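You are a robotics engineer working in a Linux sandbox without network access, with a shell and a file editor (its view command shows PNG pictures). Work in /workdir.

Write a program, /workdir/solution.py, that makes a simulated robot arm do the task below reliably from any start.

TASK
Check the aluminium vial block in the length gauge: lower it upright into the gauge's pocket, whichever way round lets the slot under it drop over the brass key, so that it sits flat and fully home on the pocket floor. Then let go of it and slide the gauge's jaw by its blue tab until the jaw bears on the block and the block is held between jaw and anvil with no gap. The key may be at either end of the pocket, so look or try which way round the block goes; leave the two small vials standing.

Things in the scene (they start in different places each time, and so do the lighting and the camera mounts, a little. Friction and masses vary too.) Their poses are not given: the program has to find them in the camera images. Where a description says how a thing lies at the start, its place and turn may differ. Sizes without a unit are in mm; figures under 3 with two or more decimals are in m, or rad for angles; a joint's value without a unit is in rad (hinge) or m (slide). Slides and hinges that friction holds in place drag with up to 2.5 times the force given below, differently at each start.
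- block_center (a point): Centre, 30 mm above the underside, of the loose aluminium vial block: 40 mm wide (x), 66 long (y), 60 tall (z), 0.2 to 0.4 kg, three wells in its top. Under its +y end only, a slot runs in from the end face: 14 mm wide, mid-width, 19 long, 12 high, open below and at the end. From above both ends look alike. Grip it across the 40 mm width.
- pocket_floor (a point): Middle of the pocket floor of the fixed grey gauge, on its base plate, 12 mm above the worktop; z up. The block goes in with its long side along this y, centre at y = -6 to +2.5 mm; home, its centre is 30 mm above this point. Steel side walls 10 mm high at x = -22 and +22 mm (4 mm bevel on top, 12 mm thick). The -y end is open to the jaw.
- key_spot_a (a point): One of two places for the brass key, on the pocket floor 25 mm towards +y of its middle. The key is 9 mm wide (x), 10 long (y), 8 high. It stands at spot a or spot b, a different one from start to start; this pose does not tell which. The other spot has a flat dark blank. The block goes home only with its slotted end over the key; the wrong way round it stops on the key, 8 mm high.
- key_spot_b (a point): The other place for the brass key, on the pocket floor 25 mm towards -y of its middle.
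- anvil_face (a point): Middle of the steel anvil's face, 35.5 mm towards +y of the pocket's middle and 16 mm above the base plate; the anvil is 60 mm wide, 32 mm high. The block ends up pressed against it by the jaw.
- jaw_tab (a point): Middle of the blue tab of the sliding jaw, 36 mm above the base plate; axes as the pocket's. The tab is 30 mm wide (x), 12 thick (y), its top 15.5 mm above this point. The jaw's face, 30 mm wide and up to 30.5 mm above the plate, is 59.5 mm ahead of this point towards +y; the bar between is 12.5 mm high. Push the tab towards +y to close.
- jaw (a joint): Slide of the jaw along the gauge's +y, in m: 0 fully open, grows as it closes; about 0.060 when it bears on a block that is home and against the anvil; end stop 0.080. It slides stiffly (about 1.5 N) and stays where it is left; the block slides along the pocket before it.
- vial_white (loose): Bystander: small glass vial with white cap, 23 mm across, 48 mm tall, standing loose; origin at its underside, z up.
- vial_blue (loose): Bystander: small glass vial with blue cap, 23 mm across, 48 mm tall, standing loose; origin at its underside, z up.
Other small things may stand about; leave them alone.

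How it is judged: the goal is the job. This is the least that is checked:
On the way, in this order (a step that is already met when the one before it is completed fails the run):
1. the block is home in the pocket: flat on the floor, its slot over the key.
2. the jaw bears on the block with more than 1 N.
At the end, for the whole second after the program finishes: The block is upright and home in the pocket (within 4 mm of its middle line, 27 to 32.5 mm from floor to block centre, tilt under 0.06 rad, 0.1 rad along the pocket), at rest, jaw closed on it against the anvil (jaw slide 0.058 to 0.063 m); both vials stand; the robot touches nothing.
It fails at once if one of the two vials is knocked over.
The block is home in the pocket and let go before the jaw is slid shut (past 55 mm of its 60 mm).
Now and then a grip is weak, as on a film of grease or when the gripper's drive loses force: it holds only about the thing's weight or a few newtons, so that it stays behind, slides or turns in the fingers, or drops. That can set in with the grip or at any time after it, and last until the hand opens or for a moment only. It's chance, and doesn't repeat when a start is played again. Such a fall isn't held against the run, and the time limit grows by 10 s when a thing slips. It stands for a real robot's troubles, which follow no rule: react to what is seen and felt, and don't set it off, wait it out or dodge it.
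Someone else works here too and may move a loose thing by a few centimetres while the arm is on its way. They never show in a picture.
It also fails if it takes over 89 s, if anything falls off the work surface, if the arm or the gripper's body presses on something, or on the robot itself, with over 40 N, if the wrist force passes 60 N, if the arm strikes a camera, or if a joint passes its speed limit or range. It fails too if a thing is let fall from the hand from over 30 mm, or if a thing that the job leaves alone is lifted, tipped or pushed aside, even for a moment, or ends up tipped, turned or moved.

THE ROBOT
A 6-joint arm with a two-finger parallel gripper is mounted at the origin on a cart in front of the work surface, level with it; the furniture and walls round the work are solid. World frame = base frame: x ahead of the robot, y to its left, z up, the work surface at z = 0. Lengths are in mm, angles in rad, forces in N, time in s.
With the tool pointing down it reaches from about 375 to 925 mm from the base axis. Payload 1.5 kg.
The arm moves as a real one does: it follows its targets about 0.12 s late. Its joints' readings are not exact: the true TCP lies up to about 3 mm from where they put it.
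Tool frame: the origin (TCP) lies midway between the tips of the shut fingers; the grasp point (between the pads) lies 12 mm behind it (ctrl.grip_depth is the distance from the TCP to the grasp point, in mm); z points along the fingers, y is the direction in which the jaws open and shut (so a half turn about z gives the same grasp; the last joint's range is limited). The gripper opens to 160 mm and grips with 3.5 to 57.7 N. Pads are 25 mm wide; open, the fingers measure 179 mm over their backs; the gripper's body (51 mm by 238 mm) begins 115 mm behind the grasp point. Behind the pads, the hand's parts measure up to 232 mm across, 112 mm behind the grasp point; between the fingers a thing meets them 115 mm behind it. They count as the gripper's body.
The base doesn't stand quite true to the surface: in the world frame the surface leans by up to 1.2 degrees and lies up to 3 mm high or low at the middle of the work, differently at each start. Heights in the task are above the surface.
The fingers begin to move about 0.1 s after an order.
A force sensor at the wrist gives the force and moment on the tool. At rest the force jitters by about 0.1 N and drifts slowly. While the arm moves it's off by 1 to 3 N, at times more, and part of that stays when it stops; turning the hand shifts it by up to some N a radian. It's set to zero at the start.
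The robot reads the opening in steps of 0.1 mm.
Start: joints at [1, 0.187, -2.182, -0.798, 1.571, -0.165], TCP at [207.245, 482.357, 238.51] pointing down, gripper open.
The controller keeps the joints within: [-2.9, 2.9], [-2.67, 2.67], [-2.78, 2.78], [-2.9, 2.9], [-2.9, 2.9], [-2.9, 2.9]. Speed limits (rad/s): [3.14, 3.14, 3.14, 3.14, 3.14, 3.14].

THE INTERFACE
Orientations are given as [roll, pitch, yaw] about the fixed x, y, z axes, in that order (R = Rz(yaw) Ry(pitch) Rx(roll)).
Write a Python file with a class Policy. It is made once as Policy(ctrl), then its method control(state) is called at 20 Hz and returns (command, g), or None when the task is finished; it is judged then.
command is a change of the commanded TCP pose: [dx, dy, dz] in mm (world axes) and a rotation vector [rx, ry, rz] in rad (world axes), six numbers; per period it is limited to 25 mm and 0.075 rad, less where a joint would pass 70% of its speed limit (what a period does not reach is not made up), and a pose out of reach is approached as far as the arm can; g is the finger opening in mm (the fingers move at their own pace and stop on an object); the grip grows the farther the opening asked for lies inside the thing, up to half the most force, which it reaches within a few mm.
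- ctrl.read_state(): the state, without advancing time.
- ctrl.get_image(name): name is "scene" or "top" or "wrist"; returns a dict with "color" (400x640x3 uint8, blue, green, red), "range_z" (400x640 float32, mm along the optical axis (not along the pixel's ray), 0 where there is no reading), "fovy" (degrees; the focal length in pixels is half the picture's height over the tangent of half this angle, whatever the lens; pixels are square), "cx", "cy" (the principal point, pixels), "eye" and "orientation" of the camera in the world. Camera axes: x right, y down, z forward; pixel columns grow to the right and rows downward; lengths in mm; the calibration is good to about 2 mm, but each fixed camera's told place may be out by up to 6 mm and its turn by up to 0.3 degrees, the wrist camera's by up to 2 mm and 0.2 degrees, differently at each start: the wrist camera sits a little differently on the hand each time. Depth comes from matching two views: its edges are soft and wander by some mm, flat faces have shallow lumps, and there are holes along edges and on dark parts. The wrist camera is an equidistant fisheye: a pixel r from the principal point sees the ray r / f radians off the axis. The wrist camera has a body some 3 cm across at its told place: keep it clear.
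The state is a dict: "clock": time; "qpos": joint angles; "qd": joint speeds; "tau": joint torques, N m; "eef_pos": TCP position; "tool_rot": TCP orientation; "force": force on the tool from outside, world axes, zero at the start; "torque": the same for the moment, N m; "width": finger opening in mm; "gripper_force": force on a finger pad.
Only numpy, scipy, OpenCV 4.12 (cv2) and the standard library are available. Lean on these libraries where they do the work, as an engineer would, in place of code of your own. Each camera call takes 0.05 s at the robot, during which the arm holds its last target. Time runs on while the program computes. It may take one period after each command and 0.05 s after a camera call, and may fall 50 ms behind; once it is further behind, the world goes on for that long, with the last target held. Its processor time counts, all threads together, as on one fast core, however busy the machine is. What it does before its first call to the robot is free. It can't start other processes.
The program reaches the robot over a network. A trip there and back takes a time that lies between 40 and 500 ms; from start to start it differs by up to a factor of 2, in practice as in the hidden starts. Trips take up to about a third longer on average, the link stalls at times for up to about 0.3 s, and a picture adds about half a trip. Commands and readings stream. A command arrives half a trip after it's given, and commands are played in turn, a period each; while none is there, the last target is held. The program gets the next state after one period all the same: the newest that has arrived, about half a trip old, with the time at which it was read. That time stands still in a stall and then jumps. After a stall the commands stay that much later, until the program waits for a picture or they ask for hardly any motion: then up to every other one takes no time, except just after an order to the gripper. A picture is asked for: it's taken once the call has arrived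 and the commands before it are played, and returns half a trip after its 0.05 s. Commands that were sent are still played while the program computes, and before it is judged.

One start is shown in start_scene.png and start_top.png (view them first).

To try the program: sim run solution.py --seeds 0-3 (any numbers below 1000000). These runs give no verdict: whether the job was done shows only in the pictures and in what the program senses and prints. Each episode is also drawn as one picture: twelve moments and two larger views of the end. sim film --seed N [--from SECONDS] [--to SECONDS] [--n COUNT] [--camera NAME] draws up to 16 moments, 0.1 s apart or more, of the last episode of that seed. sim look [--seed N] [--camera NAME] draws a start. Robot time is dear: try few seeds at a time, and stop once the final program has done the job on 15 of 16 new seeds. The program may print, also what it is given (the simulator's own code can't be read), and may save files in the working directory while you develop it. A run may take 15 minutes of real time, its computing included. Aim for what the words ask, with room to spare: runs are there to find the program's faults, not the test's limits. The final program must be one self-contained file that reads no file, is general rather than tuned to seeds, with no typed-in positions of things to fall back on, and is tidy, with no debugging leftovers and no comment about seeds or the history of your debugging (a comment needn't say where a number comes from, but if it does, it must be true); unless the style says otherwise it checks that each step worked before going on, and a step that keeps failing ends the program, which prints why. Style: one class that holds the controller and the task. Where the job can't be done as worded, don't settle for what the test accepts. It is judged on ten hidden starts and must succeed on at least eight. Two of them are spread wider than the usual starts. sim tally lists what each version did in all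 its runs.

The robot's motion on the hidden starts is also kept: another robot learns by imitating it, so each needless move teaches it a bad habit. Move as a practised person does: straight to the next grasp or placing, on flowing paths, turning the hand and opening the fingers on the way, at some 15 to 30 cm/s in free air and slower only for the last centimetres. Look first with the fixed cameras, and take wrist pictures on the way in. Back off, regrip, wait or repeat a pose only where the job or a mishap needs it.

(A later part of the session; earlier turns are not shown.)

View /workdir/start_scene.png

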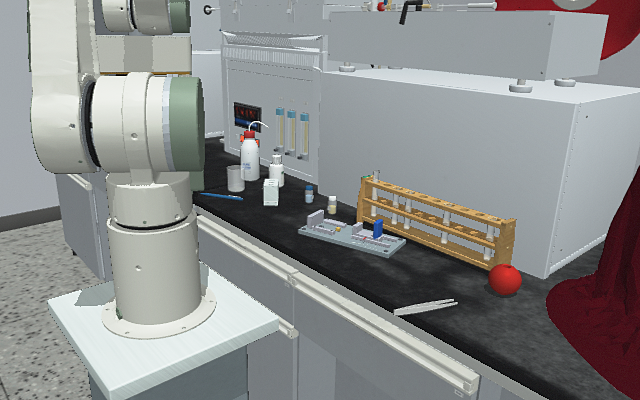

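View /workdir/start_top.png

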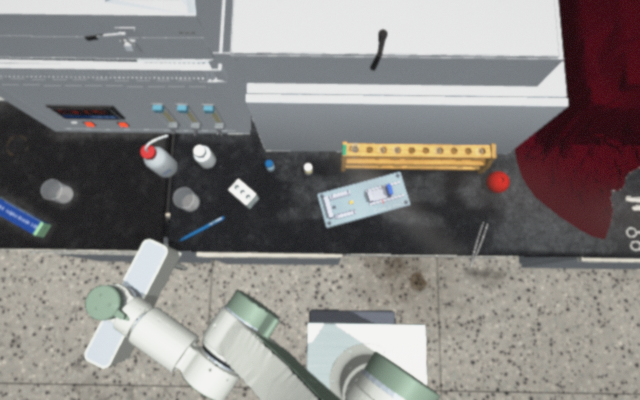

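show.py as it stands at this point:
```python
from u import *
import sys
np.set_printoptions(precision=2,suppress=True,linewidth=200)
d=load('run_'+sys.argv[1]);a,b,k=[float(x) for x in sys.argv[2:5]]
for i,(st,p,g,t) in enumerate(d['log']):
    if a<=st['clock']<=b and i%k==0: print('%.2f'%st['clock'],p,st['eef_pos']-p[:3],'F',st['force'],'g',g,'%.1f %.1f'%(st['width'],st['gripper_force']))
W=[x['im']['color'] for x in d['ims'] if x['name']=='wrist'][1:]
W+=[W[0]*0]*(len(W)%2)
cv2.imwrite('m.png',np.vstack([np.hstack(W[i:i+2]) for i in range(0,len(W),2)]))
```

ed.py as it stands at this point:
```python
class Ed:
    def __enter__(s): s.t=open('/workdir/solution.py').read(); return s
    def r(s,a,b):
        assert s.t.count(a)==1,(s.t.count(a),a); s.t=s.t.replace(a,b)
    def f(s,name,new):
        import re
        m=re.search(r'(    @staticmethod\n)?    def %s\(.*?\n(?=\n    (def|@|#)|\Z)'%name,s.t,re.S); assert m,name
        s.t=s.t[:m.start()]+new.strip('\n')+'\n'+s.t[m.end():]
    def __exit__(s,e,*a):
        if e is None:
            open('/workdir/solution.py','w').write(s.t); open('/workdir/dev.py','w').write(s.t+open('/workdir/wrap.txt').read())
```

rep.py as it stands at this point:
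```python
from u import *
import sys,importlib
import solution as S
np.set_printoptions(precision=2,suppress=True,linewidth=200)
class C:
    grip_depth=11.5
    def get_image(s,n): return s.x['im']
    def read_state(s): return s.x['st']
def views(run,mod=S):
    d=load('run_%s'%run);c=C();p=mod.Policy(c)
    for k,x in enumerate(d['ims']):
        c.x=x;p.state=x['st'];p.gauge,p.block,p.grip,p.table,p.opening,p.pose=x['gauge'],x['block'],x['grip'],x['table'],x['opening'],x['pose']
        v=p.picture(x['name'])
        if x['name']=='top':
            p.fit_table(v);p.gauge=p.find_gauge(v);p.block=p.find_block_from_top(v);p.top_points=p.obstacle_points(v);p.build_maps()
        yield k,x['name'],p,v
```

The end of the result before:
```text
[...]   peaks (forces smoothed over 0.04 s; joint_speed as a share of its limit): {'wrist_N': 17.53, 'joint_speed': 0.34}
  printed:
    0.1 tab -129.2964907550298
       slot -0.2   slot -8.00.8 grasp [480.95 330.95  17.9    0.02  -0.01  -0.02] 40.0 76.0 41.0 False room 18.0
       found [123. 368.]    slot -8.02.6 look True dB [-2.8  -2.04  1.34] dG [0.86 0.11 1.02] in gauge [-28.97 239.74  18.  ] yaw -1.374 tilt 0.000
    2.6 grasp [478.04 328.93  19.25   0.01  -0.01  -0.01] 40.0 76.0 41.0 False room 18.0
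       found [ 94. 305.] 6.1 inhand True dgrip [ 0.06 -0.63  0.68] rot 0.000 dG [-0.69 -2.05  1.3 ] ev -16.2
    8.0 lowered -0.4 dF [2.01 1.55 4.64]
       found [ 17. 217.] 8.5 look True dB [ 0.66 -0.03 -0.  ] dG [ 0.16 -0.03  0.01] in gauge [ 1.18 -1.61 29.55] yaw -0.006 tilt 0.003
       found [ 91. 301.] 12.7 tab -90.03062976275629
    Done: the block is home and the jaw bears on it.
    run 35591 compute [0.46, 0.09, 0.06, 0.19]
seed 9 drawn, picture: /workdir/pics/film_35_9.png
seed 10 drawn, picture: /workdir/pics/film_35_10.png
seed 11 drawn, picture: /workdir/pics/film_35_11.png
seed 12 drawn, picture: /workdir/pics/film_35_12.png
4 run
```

```bash
cd /workdir; python3 show.py 29505 0 0 1; cp m.png m2.png; python3 show.py 38497 2.8 15 3
```

View /workdir/m.png

View /workdir/pics/film_35_9.png

```text
0.00 [208.09 481.37 237.98   1.17   0.     0.  ] [-1.84 -0.34 -0.71] F [0. 0. 0.] g 76.0 160.0 0.0
2.88 [565.96 251.85 103.48   1.8   -0.5   -0.1 ] [-36.03  15.62  20.44] F [0.8  1.16 0.85] g 76.0 76.0 0.0
3.03 [565.47 251.4   99.44   1.8   -0.49  -0.1 ] [-7.44  3.02 14.25] F [ 1.17 -0.43  0.6 ] g 76.0 76.0 0.0
3.52 [554.64 246.88  92.3    1.8   -0.49  -0.1 ] [11.46  4.87  7.71] F [ 0.12  0.05 -0.22] g 76.0 76.0 0.0
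3.68 [539.25 240.45  76.66   1.81  -0.49  -0.1 ] [26.07 10.89 23.19] F [0.75 0.54 0.51] g 76.0 76.0 0.0
3.83 [538.4  240.1   59.99   1.81  -0.49  -0.1 ] [12.54  5.32 29.98] F [-0.22 -0.07  0.59] g 76.0 76.0 0.0
3.97 [538.4  240.1   42.23   1.81  -0.49  -0.1 ] [ 0.81  0.49 34.06] F [-1.19 -0.33 -0.84] g 76.0 76.0 0.0
4.12 [538.4  240.1   33.96   1.81  -0.49  -0.1 ] [ 0.86  0.46 25.86] F [0.01 0.59 0.13] g 76.0 76.0 0.0
4.29 [538.4  240.1   33.96   1.81  -0.49  -0.1 ] [-1.18 -0.48  3.73] F [-0.43  0.74 -0.94] g 30.0 76.0 0.0
4.43 [538.4  240.1   33.96   1.81  -0.49  -0.1 ] [-0.95 -0.31 -1.03] F [-0.56  0.53 -0.89] g 30.0 74.6 0.0
4.58 [538.4  240.1   33.96   1.81  -0.49  -0.1 ] [0.31 0.34 0.22] F [-0.35  0.03 -0.18] g 30.0 49.0 0.0
4.80 [534.98 238.71  41.23   1.81  -0.49  -0.1 ] [ 3.73  1.91 -6.99] F [ 0.01  0.14 -0.84] g 30.0 39.9 28.8
4.95 [515.38 230.78  54.42   1.81  -0.49  -0.1 ] [ 22.35   9.75 -20.  ] F [ 0.24  0.57 -4.44] g 30.0 39.9 28.8
5.10 [481.79 217.17  68.39   1.81  -0.49  -0.1 ] [ 49.77  19.9  -24.65] F [ 2.11  0.81 -3.73] g 30.0 39.9 28.8
5.26 [447.7  199.55  80.2    1.77  -0.48  -0.1 ] [ 59.88  27.62 -21.15] F [ 0.77  0.   -3.93] g 30.0 39.9 28.8
5.38 [424.19 173.96  88.3    1.61  -0.44  -0.09] [ 54.63  41.82 -17.65] F [ 0.11  0.37 -3.73] g 30.0 39.9 28.8
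5.55 [413.56 150.02  91.95   1.41  -0.38  -0.08] [28.81 46.46 -8.03] F [-0.86  1.96 -2.57] g 30.0 39.9 28.8
5.71 [409.14 128.58  93.48   1.21  -0.33  -0.07] [12.11 40.53 -2.01] F [-0.8  -1.74 -3.07] g 30.0 39.9 28.8
5.85 [407.93 108.45  93.89   1.01  -0.28  -0.05] [ 5.39 38.25  0.52] F [-0.47  0.87 -4.13] g 30.0 39.9 28.8
5.99 [408.86  90.19  93.9    0.81  -0.22  -0.04] [ 1.26 36.23  1.84] F [ 0.3   0.61 -3.6 ] g 30.0 39.9 28.8
6.15 [411.39  74.31  93.9    0.61  -0.17  -0.03] [-1.5  30.86  2.68] F [-0.26 -0.59 -3.82] g 30.0 39.9 28.8
6.29 [415.12  60.23  93.9    0.41  -0.12  -0.02] [-4.07 27.77  2.53] F [-0.72 -0.22 -3.33] g 30.0 39.9 28.8
6.46 [419.81  47.57  93.9    0.21  -0.06  -0.01] [-6.17 23.63  1.85] F [-0.2   0.18 -3.62] g 30.0 39.9 28.8
6.58 [425.28  36.08  93.9    0.01  -0.01   0.  ] [-7.93 23.29  2.4 ] F [ 0.03  0.14 -3.24] g 30.0 39.9 28.8
6.75 [431.4   25.56  93.9   -0.19   0.04   0.01] [-9.92 19.53  1.97] F [-0.18 -0.44 -4.21] g 30.0 39.9 28.8
6.90 [438.09  15.88  93.9   -0.39   0.1    0.02] [-11.13  17.63   1.98] F [-0.23 -0.27 -3.43] g 30.0 39.9 28.8
7.05 [445.26   6.91  93.9   -0.59   0.15   0.03] [-12.33  16.02   1.92] F [-0.55 -0.16 -3.65] g 30.0 39.9 28.8
7.20 [452.86  -1.41  93.9   -0.78   0.2    0.05] [-13.44  14.64   1.83] F [-0.45 -0.82 -4.03] g 30.0 39.9 28.8
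7.35 [460.83  -9.18  93.9   -0.98   0.26   0.06] [-14.48  13.45   1.69] F [-0.95 -0.68 -3.4 ] g 30.0 39.9 28.8
7.50 [469.1  -16.41  93.9   -1.18   0.31   0.07] [-15.85  12.96   1.51] F [-1.42 -0.58 -4.01] g 30.0 39.9 28.8
7.64 [475.55 -21.58  93.9   -1.33   0.35   0.08] [-15.04  10.75   1.34] F [-1.3  -0.34 -3.42] g 30.0 39.9 28.8
7.80 [478.2  -23.6   93.9   -1.39   0.37   0.08] [-8.8   4.87  1.91] F [-0.61 -0.26 -4.06] g 30.0 39.9 28.8
8.24 [479.46 -24.27  93.33  -1.41   0.39   0.08] [-0.91 -0.53  1.64] F [-0.85  0.15 -3.51] g 30.0 39.9 28.8
8.39 [482.15 -25.05  88.71  -1.4    0.46   0.09] [-3.86  1.16  5.38] F [-1.52 -0.05 -3.55] g 30.0 39.9 28.8
8.54 [482.9  -25.27  78.01  -1.4    0.49   0.1 ] [-3.5   2.13 14.66] F [-2.04  0.3  -2.4 ] g 30.0 39.9 28.8
8.69 [482.9  -25.27  68.    -1.4    0.49   0.1 ] [ 0.6  -1.62 19.17] F [-0.83 -0.96 -3.15] g 30.0 39.9 28.8
8.85 [482.9  -25.27  59.66  -1.4    0.49   0.1 ] [-0.74 -0.36 14.89] F [-1.44  0.09 -4.54] g 30.0 39.9 28.8
8.99 [482.9  -25.27  56.66  -1.4    0.49   0.1 ] [-0.05 -0.29  8.87] F [-0.67 -0.15 -3.75] g 30.0 39.9 28.8
9.15 [482.9  -25.27  54.56  -1.4    0.49   0.1 ] [-0.83  0.14  3.76] F [-1.48  0.08 -3.92] g 30.0 39.9 28.8
9.29 [482.9  -25.27  52.6   -1.4    0.49   0.1 ] [ 0.5  -0.41  4.  ] F [-0.81 -0.21 -3.44] g 30.0 39.9 28.8
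9.45 [482.9  -25.27  50.48  -1.4    0.49   0.1 ] [ 0.32 -0.35  4.  ] F [-1.23 -0.4  -3.67] g 30.0 39.9 28.8
9.59 [482.9  -25.27  49.48  -1.4    0.49   0.1 ] [ 0.21 -0.26  3.09] F [-1.25 -0.4  -3.38] g 30.0 39.9 28.8
9.74 [482.9  -25.27  48.88  -1.4    0.49   0.1 ] [ 0.08 -0.15  1.52] F [-0.9  -0.04 -3.33] g 30.0 39.9 28.8
9.88 [482.9  -25.27  48.28  -1.4    0.49   0.1 ] [0.32 0.07 1.37] F [-1.44 -0.38 -0.8 ] g 30.0 39.9 28.8
10.05 [483.41 -25.2   49.65  -1.4    0.49   0.1 ] [ 0.54  0.02 -0.  ] F [-3.11 -0.18  5.4 ] g 60.0 39.9 28.9
10.19 [483.41 -25.2   49.65  -1.4    0.49   0.1 ] [0.9  0.05 0.01] F [-1.73 -0.5   4.64] g 60.0 39.9 28.9
10.73 [483.42 -25.27  53.41  -1.4    0.49   0.1 ] [-0.03  0.16 -3.8 ] F [-1.15 -0.19 -0.23] g 60.0 60.0 0.0
10.88 [483.86 -27.92  72.83  -1.4    0.47   0.08] [ -0.63   2.83 -23.13] F [-0.87 -0.31 -0.53] g 60.0 60.0 0.0
11.03 [486.28 -42.51 102.82  -1.4    0.37   0.02] [ -4.02  17.23 -46.75] F [-1.39 -0.01 -2.41] g 60.0 60.0 0.0
11.18 [491.43 -73.62 120.12  -1.4    0.23  -0.06] [ -6.15  41.73 -40.57] F [-0.24 -0.37 -1.91] g 60.0 60.0 0.0
11.32 [ 498.01 -113.3   123.42   -1.4     0.13   -0.12] [ -8.08  65.4  -15.06] F [-0.49  0.22  1.22] g 0.0 60.0 0.0
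11.48 [ 504.49 -152.4   116.4    -1.4     0.05   -0.17] [-9.91 73.86  7.48] F [-1.4  -0.25  1.52] g 0.0 57.6 0.0
11.63 [ 508.72 -177.91   93.92   -1.4     0.03   -0.19] [-7.11 59.91 32.24] F [-2.38 -0.57 -0.43] g 0.0 31.4 0.0
11.78 [ 510.64 -189.51   60.42   -1.4     0.03   -0.19] [-3.04 34.07 55.72] F [-1.44 -0.47  0.96] g 0.0 4.0 0.0
11.93 [ 510.14 -186.61   40.72   -1.4     0.03   -0.19] [ 0.65  8.24 51.68] F [-0.91 -0.78  0.03] g 0.0 0.5 0.0
12.08 [ 508.51 -177.12   38.94   -1.4     0.03   -0.19] [  3.5  -12.18  20.67] F [-1.47 -0.91 -1.41] g 0.0 0.5 0.0
12.12 [ 506.73 -166.78   38.89   -1.4     0.03   -0.19] [  4.87 -22.22  14.56] F [-1.34  0.13 -2.35] g 0.0 0.5 0.0
12.38 [ 504.95 -156.44   38.83   -1.4     0.03   -0.19] [  5.55 -24.31   1.38] F [-0.81 -0.75  0.01] g 0.0 0.5 0.0
12.54 [ 503.17 -146.11   38.77   -1.4     0.03   -0.19] [  6.12 -26.68   2.57] F [ 1.73 -3.81 -2.  ] g 0.0 0.5 1.5
12.68 [ 501.75 -137.85   38.73   -1.4     0.03   -0.19] [  5.77 -24.57   2.31] F [ 0.56 -3.2   2.54] g 0.0 0.5 1.5
12.83 [ 501.36 -135.64   38.72   -1.4     0.03   -0.19] [  3.59 -15.58   1.09] F [ 0.8  -3.22  1.57] g 0.0 0.5 1.5
12.98 [ 500.98 -133.42   38.71   -1.4     0.03   -0.19] [ 1.71 -7.44  0.34] F [ 0.55 -2.41  2.12] g 0.0 0.5 1.5
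13.13 [ 500.6  -131.2    38.69   -1.4     0.03   -0.19] [ 1.2  -5.7   0.17] F [ 1.71 -4.43  0.78] g 0.0 0.5 2.0
13.28 [ 500.22 -128.98   38.68   -1.4     0.03   -0.19] [ 1.5  -7.97  0.31] F [ 6.05 -8.34 -4.65] g 0.0 0.5 4.5
13.44 [ 501.57 -136.83   38.72   -1.4     0.03   -0.19] [ 0.05 -0.22  0.42] F [ 10.18 -13.29  -9.76] g 0.0 0.5 7.3
13.59 [ 503.42 -147.59   39.16   -1.4     0.03   -0.19] [-1.9  10.45  0.13] F [ 13.87 -17.88 -14.22] g 0.0 0.5 9.7
13.72 [ 504.01 -150.99   53.35   -1.4     0.03   -0.19] [ -2.39  13.88 -14.18] F [  9.78 -14.24  -7.21] g 0.0 0.5 7.9
13.89 [ 504.26 -152.43   81.69   -1.4     0.03   -0.19] [ -3.79  10.78 -45.2 ] F [-1.69 -0.75 -1.11] g 70.0 0.5 0.0
14.04 [ 504.29 -152.63  100.25   -1.4     0.03   -0.19] [ -2.62   4.63 -56.51] F [-1.64  0.07 -1.7 ] g 70.0 0.5 0.0
14.18 [ 504.29 -152.64  103.81   -1.4     0.03   -0.19] [ -1.33   2.07 -37.41] F [-1.35 -0.2  -1.14] g 70.0 11.5 0.0
14.33 [ 504.29 -152.64  103.81   -1.4     0.03   -0.19] [ 0.78  0.72 -9.29] F [-0.9  -0.12  1.16] g 70.0 40.8 0.0
14.48 [ 504.23 -152.35  102.94   -1.4     0.03   -0.18] [0.93 0.39 2.15] F [-0.89 -0.23  0.82] g 0.0 66.9 0.0
14.93 [ 503.24 -148.09   90.01   -1.4     0.02   -0.13] [ 0.53 -4.19 13.03] F [-1.02 -0.1  -0.29] g 0.0 69.9 0.0
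```

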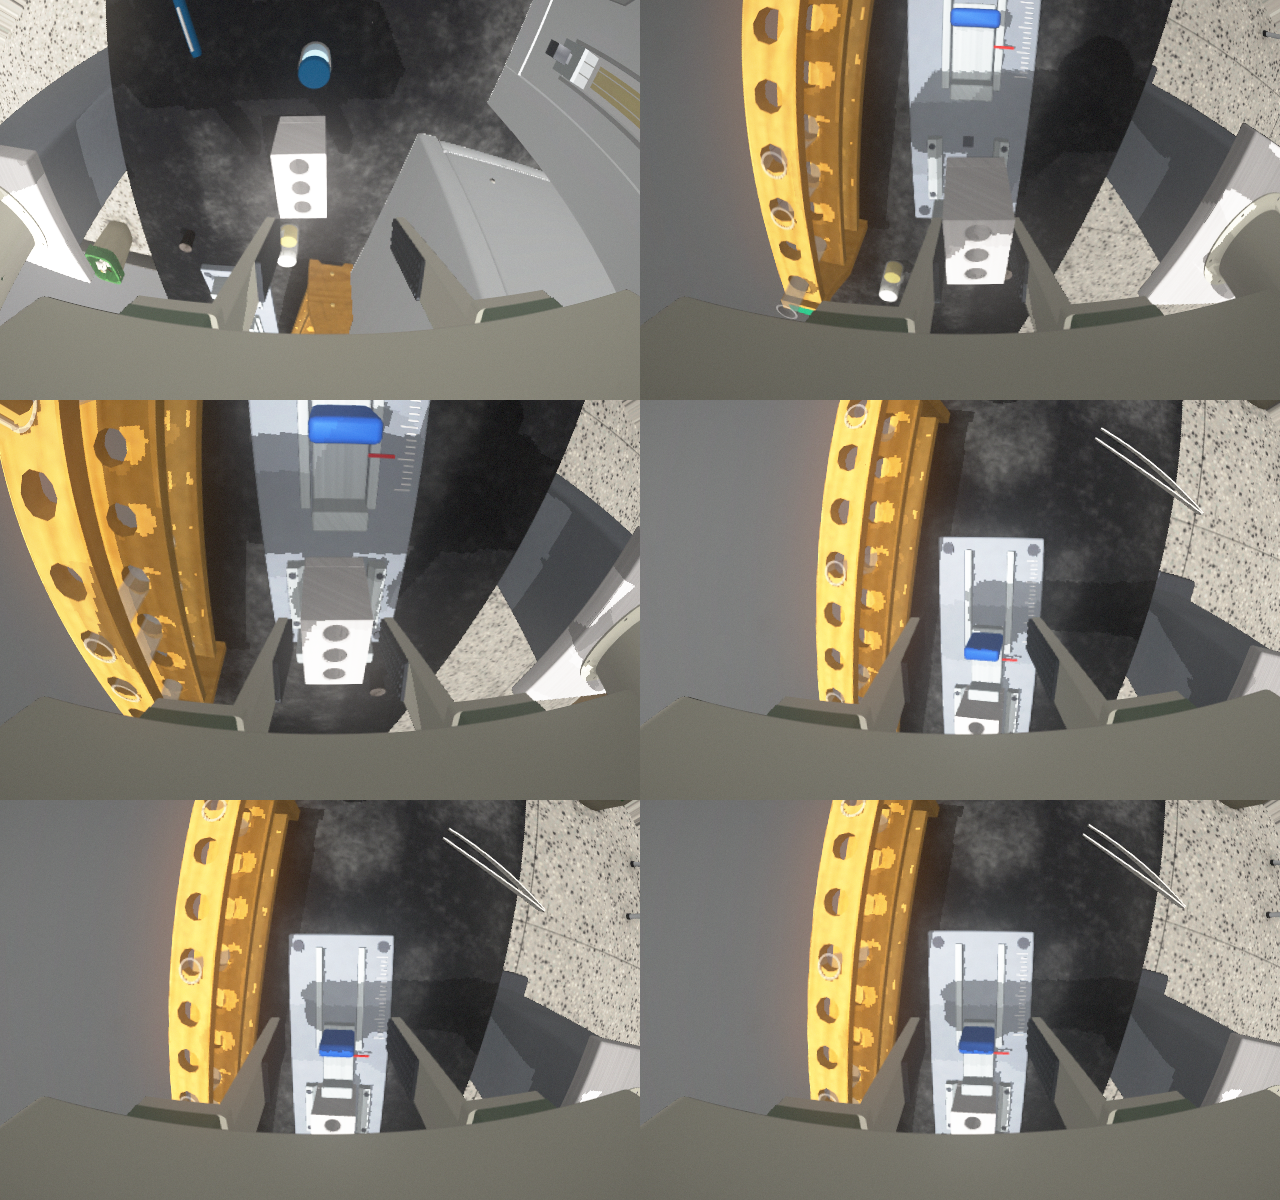

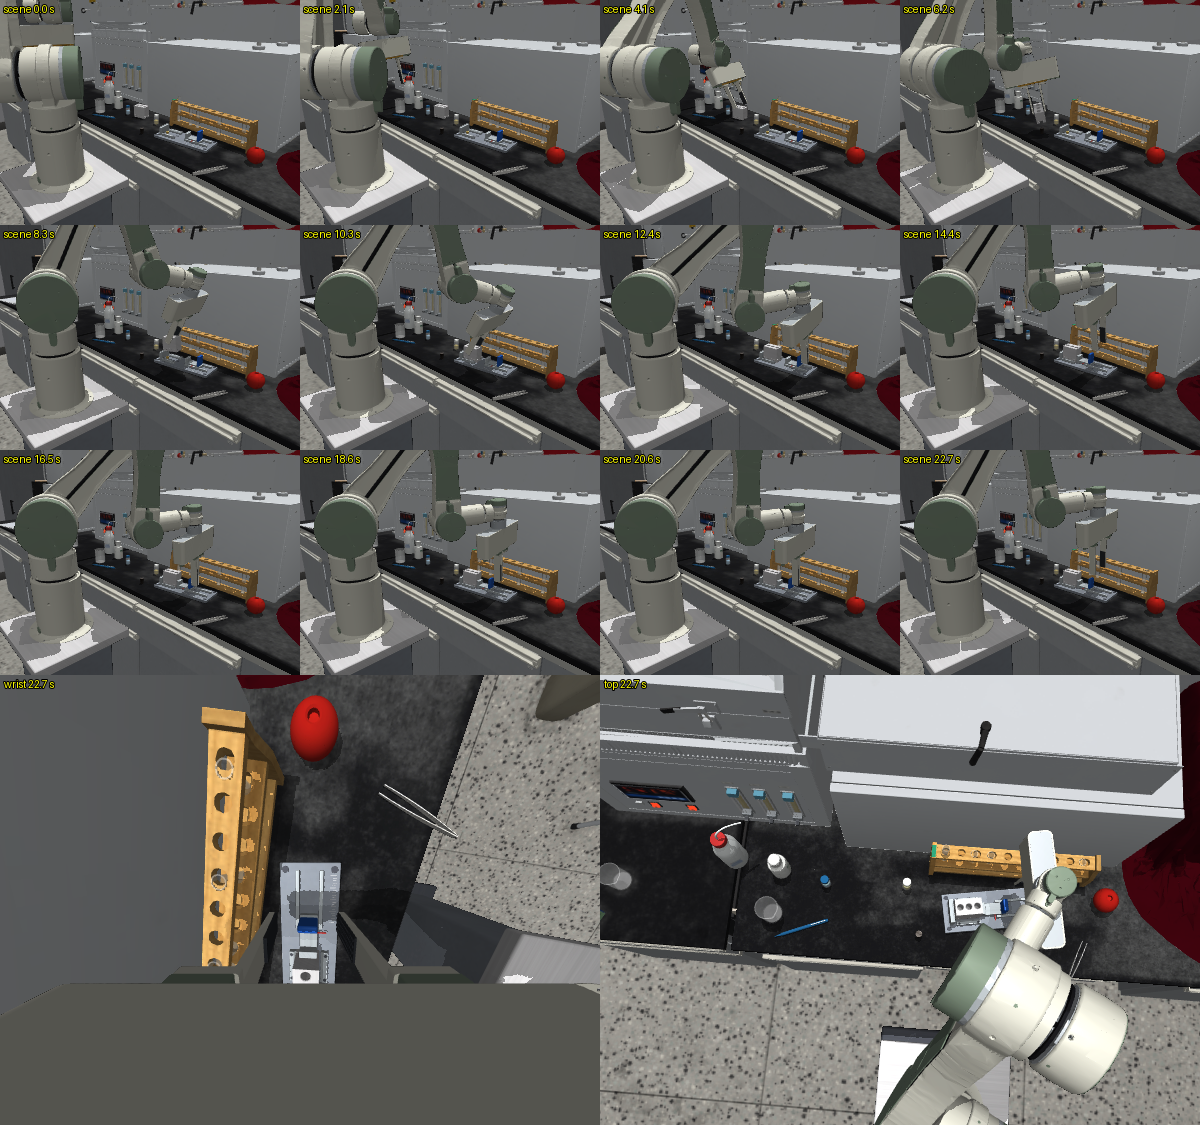

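```bash
cd /workdir; python3 - <<'E'
from ed import Ed
with Ed() as e:
    e.r("""[x, y, z, yaw, lean_x, lean_y]: the hand points down, is turned by yaw and then leant by a horizontal
rotation vector, so that poses can be blended and yaw never wraps past the last joint's range.""","""[x, y, z, yaw, lean_x, lean_y]: the hand points down, is turned by yaw and is then leant about its own
x and y axes, so that poses can be blended and yaw never wraps past the last joint's range.""")
    e.r("(lean * down).as_matrix()","(down * lean).as_matrix()")
    e.f("pose_of",'''
    def pose_of(self, frame):
        down = -frame[2, :3]  # the world's -z, seen from the hand
        axis = np.cross(down, [0, 0, 1.0])
        lean = axis * np.arccos(np.clip(down[2], -1, 1)) / max(np.linalg.norm(axis), 1e-9)
        upright = frame[:3, :3] @ Rotation.from_rotvec(-lean).as_matrix()
        base = self.base_angle(frame)[0]
        yaw = base + (np.arctan2(upright[1, 0], upright[0, 0]) - base + np.pi) % (2 * np.pi) - np.pi
        return np.r_[frame[:3, 3], yaw, lean[:2]]
''')
    e.r('''        for lean in (0, 0.04, 0.08, 0.12):
            hover = seat + [0, 0, ANVIL_HEIGHT + 10 + 33 * lean, 0, 0, 0]
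            hover[4:] += lean * self.frame_of(seat)[:2, 1]
''','''        for lean in (0, 0.04, 0.08, 0.12, 0):
            hover = seat + [0, 0, ANVIL_HEIGHT + 10 + BLOCK_HALF[1] * lean, 0, 0, lean]
''')
    e.f("find_tab",'''
    def find_tab(self, view, gauge):
        """The tab's place along the gauge, from the blue points of its top; None unless it shows whole."""
        points = self.to_local(gauge, view.points[self.blue_mask(view)])
        x, y, z = points.T
        on_top = (np.abs(x) < 20) & (np.abs(y - TAB_OPEN_Y - 30) < 55) & (np.abs(z - TAB_TOP) < (3 if view.fisheye else 18))
        if on_top.sum() < 10:
            return None
        low, high = np.percentile(y[on_top], [3, 97])
        return (low + high) / 2 if high - low > 7 or not view.fisheye else None
''')
    e.r("    def find_gauge(self, view):",'''    @staticmethod
    def blue_mask(view):
        return cv2.inRange(cv2.cvtColor(view.color, cv2.COLOR_BGR2HSV), (100, 130, 50), (125, 255, 255)) > 0

    def find_gauge(self, view):''')
    e.r("blue = cv2.inRange(cv2.cvtColor(view.color, cv2.COLOR_BGR2HSV), (100, 130, 60), (125, 255, 255)) > 0\n        labels, count = ndimage.label(blue &","labels, count = ndimage.label(self.blue_mask(view) &")
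    e.r("TAB_FOOT, TAB_TOP, TAB_HALF_THICKNESS = 12.5, 51.5, 6.0","TAB_TOP, TAB_HALF_THICKNESS = 51.5, 6.0")
    e.f("update_gauge",'''
    def update_gauge(self, view):
        """Refit the worktop, the gauge and its tab in a wrist picture; the top camera's points shift along."""
        self.fit_table(view)
        guess = self.table_frame(self.gauge[:2, 3], np.arctan2(self.gauge[1, 0], self.gauge[0, 0]), PLATE_HEIGHT)
        gauge, (ends, sides) = self.fit_outline(view, guess, PLATE_LOW, PLATE_HIGH, (20, 8, 3, 2))
        if sides < 45:
            gauge = guess
        elif ends < 16:  # neither end of the plate is in view, so go by the tab
            gauge[:3, 3] += self.to_local(gauge, guess[:3, 3])[1] * gauge[:3, 1]
            tab_y = self.find_tab(view, gauge)
            if tab_y is not None and not self.gauge_is_sure:
                gauge[:3, 3] += (tab_y - self.tab_y) * gauge[:3, 1]
        else:
            self.tab_y = self.find_tab(view, gauge) or self.tab_y
            self.gauge_is_sure = True
        self.top_points[:, :2] += gauge[:2, 3] - self.gauge[:2, 3]
        self.gauge = gauge
''')
    e.r("        self.key_side = None ","        self.gauge_is_sure = False  # the wrist camera has seen an end of its plate\n        self.key_side = None ")
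    e.r("                if self.pose[2] > back[2] + 10:","                if (self.pose - back)[:3] @ along < 8:")
    e.r("""            self.tab_y = self.find_tab(view, self.gauge)
            if self.tab_y is None:
                raise TaskFailed("the jaw's tab is not to be seen")
""","""            self.tab_y = self.find_tab(view, self.gauge)
            if self.tab_y is None:
                raise TaskFailed("the jaw's tab is not to be seen after the push")
""")
E
python3 - <<'E'
from rep import *
for r in (15007,49322,50897,52998,0,38497,29505,43369,35591):
    o=[]
    for k,n,p,v in views(r):
        if n=='wrist' and k>2: p.tab_y=-140;p.gauge_is_sure=True;p.update_gauge(v)
        if k==0 or k>2:
            t=p.find_tab(v,p.gauge);o.append(t and round(float(t),1))
    print(r,o)
q=np.array([400,100,50,1.,.3,-.4]);print(p.pose_of(p.frame_of(q)))
print(p.frame_of(np.array([400,100,50,0,0,.1])))
E
```

```text
15007 [-138.2, None, -138.6, -140.3]
49322 [-145.4, -145.5, None, None]
50897 [-140.8, -138.9, None, None, -139.4, -140.3, -142.7]
52998 [-148.3, -149.3, None, None, None, None]
0 [-137.7, None, -137.5, -137.5, -137.8, -89.7]
38497 [-128.5, None, -132.1, -132.5, -89.9, -90.3, -90.1]
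29505 [-142.4, None, None, None, -88.9]
43369 [-136.3, -140.5, -135.5, -135.5, -89.6]
35591 [-128.1, -128.7, -128.6, -127.1, -89.8]
[400.  100.   50.    1.    0.3  -0.4]
[[  1.    0.    0.1 400. ]
 [  0.   -1.   -0.  100. ]
 [  0.1   0.   -1.   50. ]
 [  0.    0.    0.    1. ]]
```

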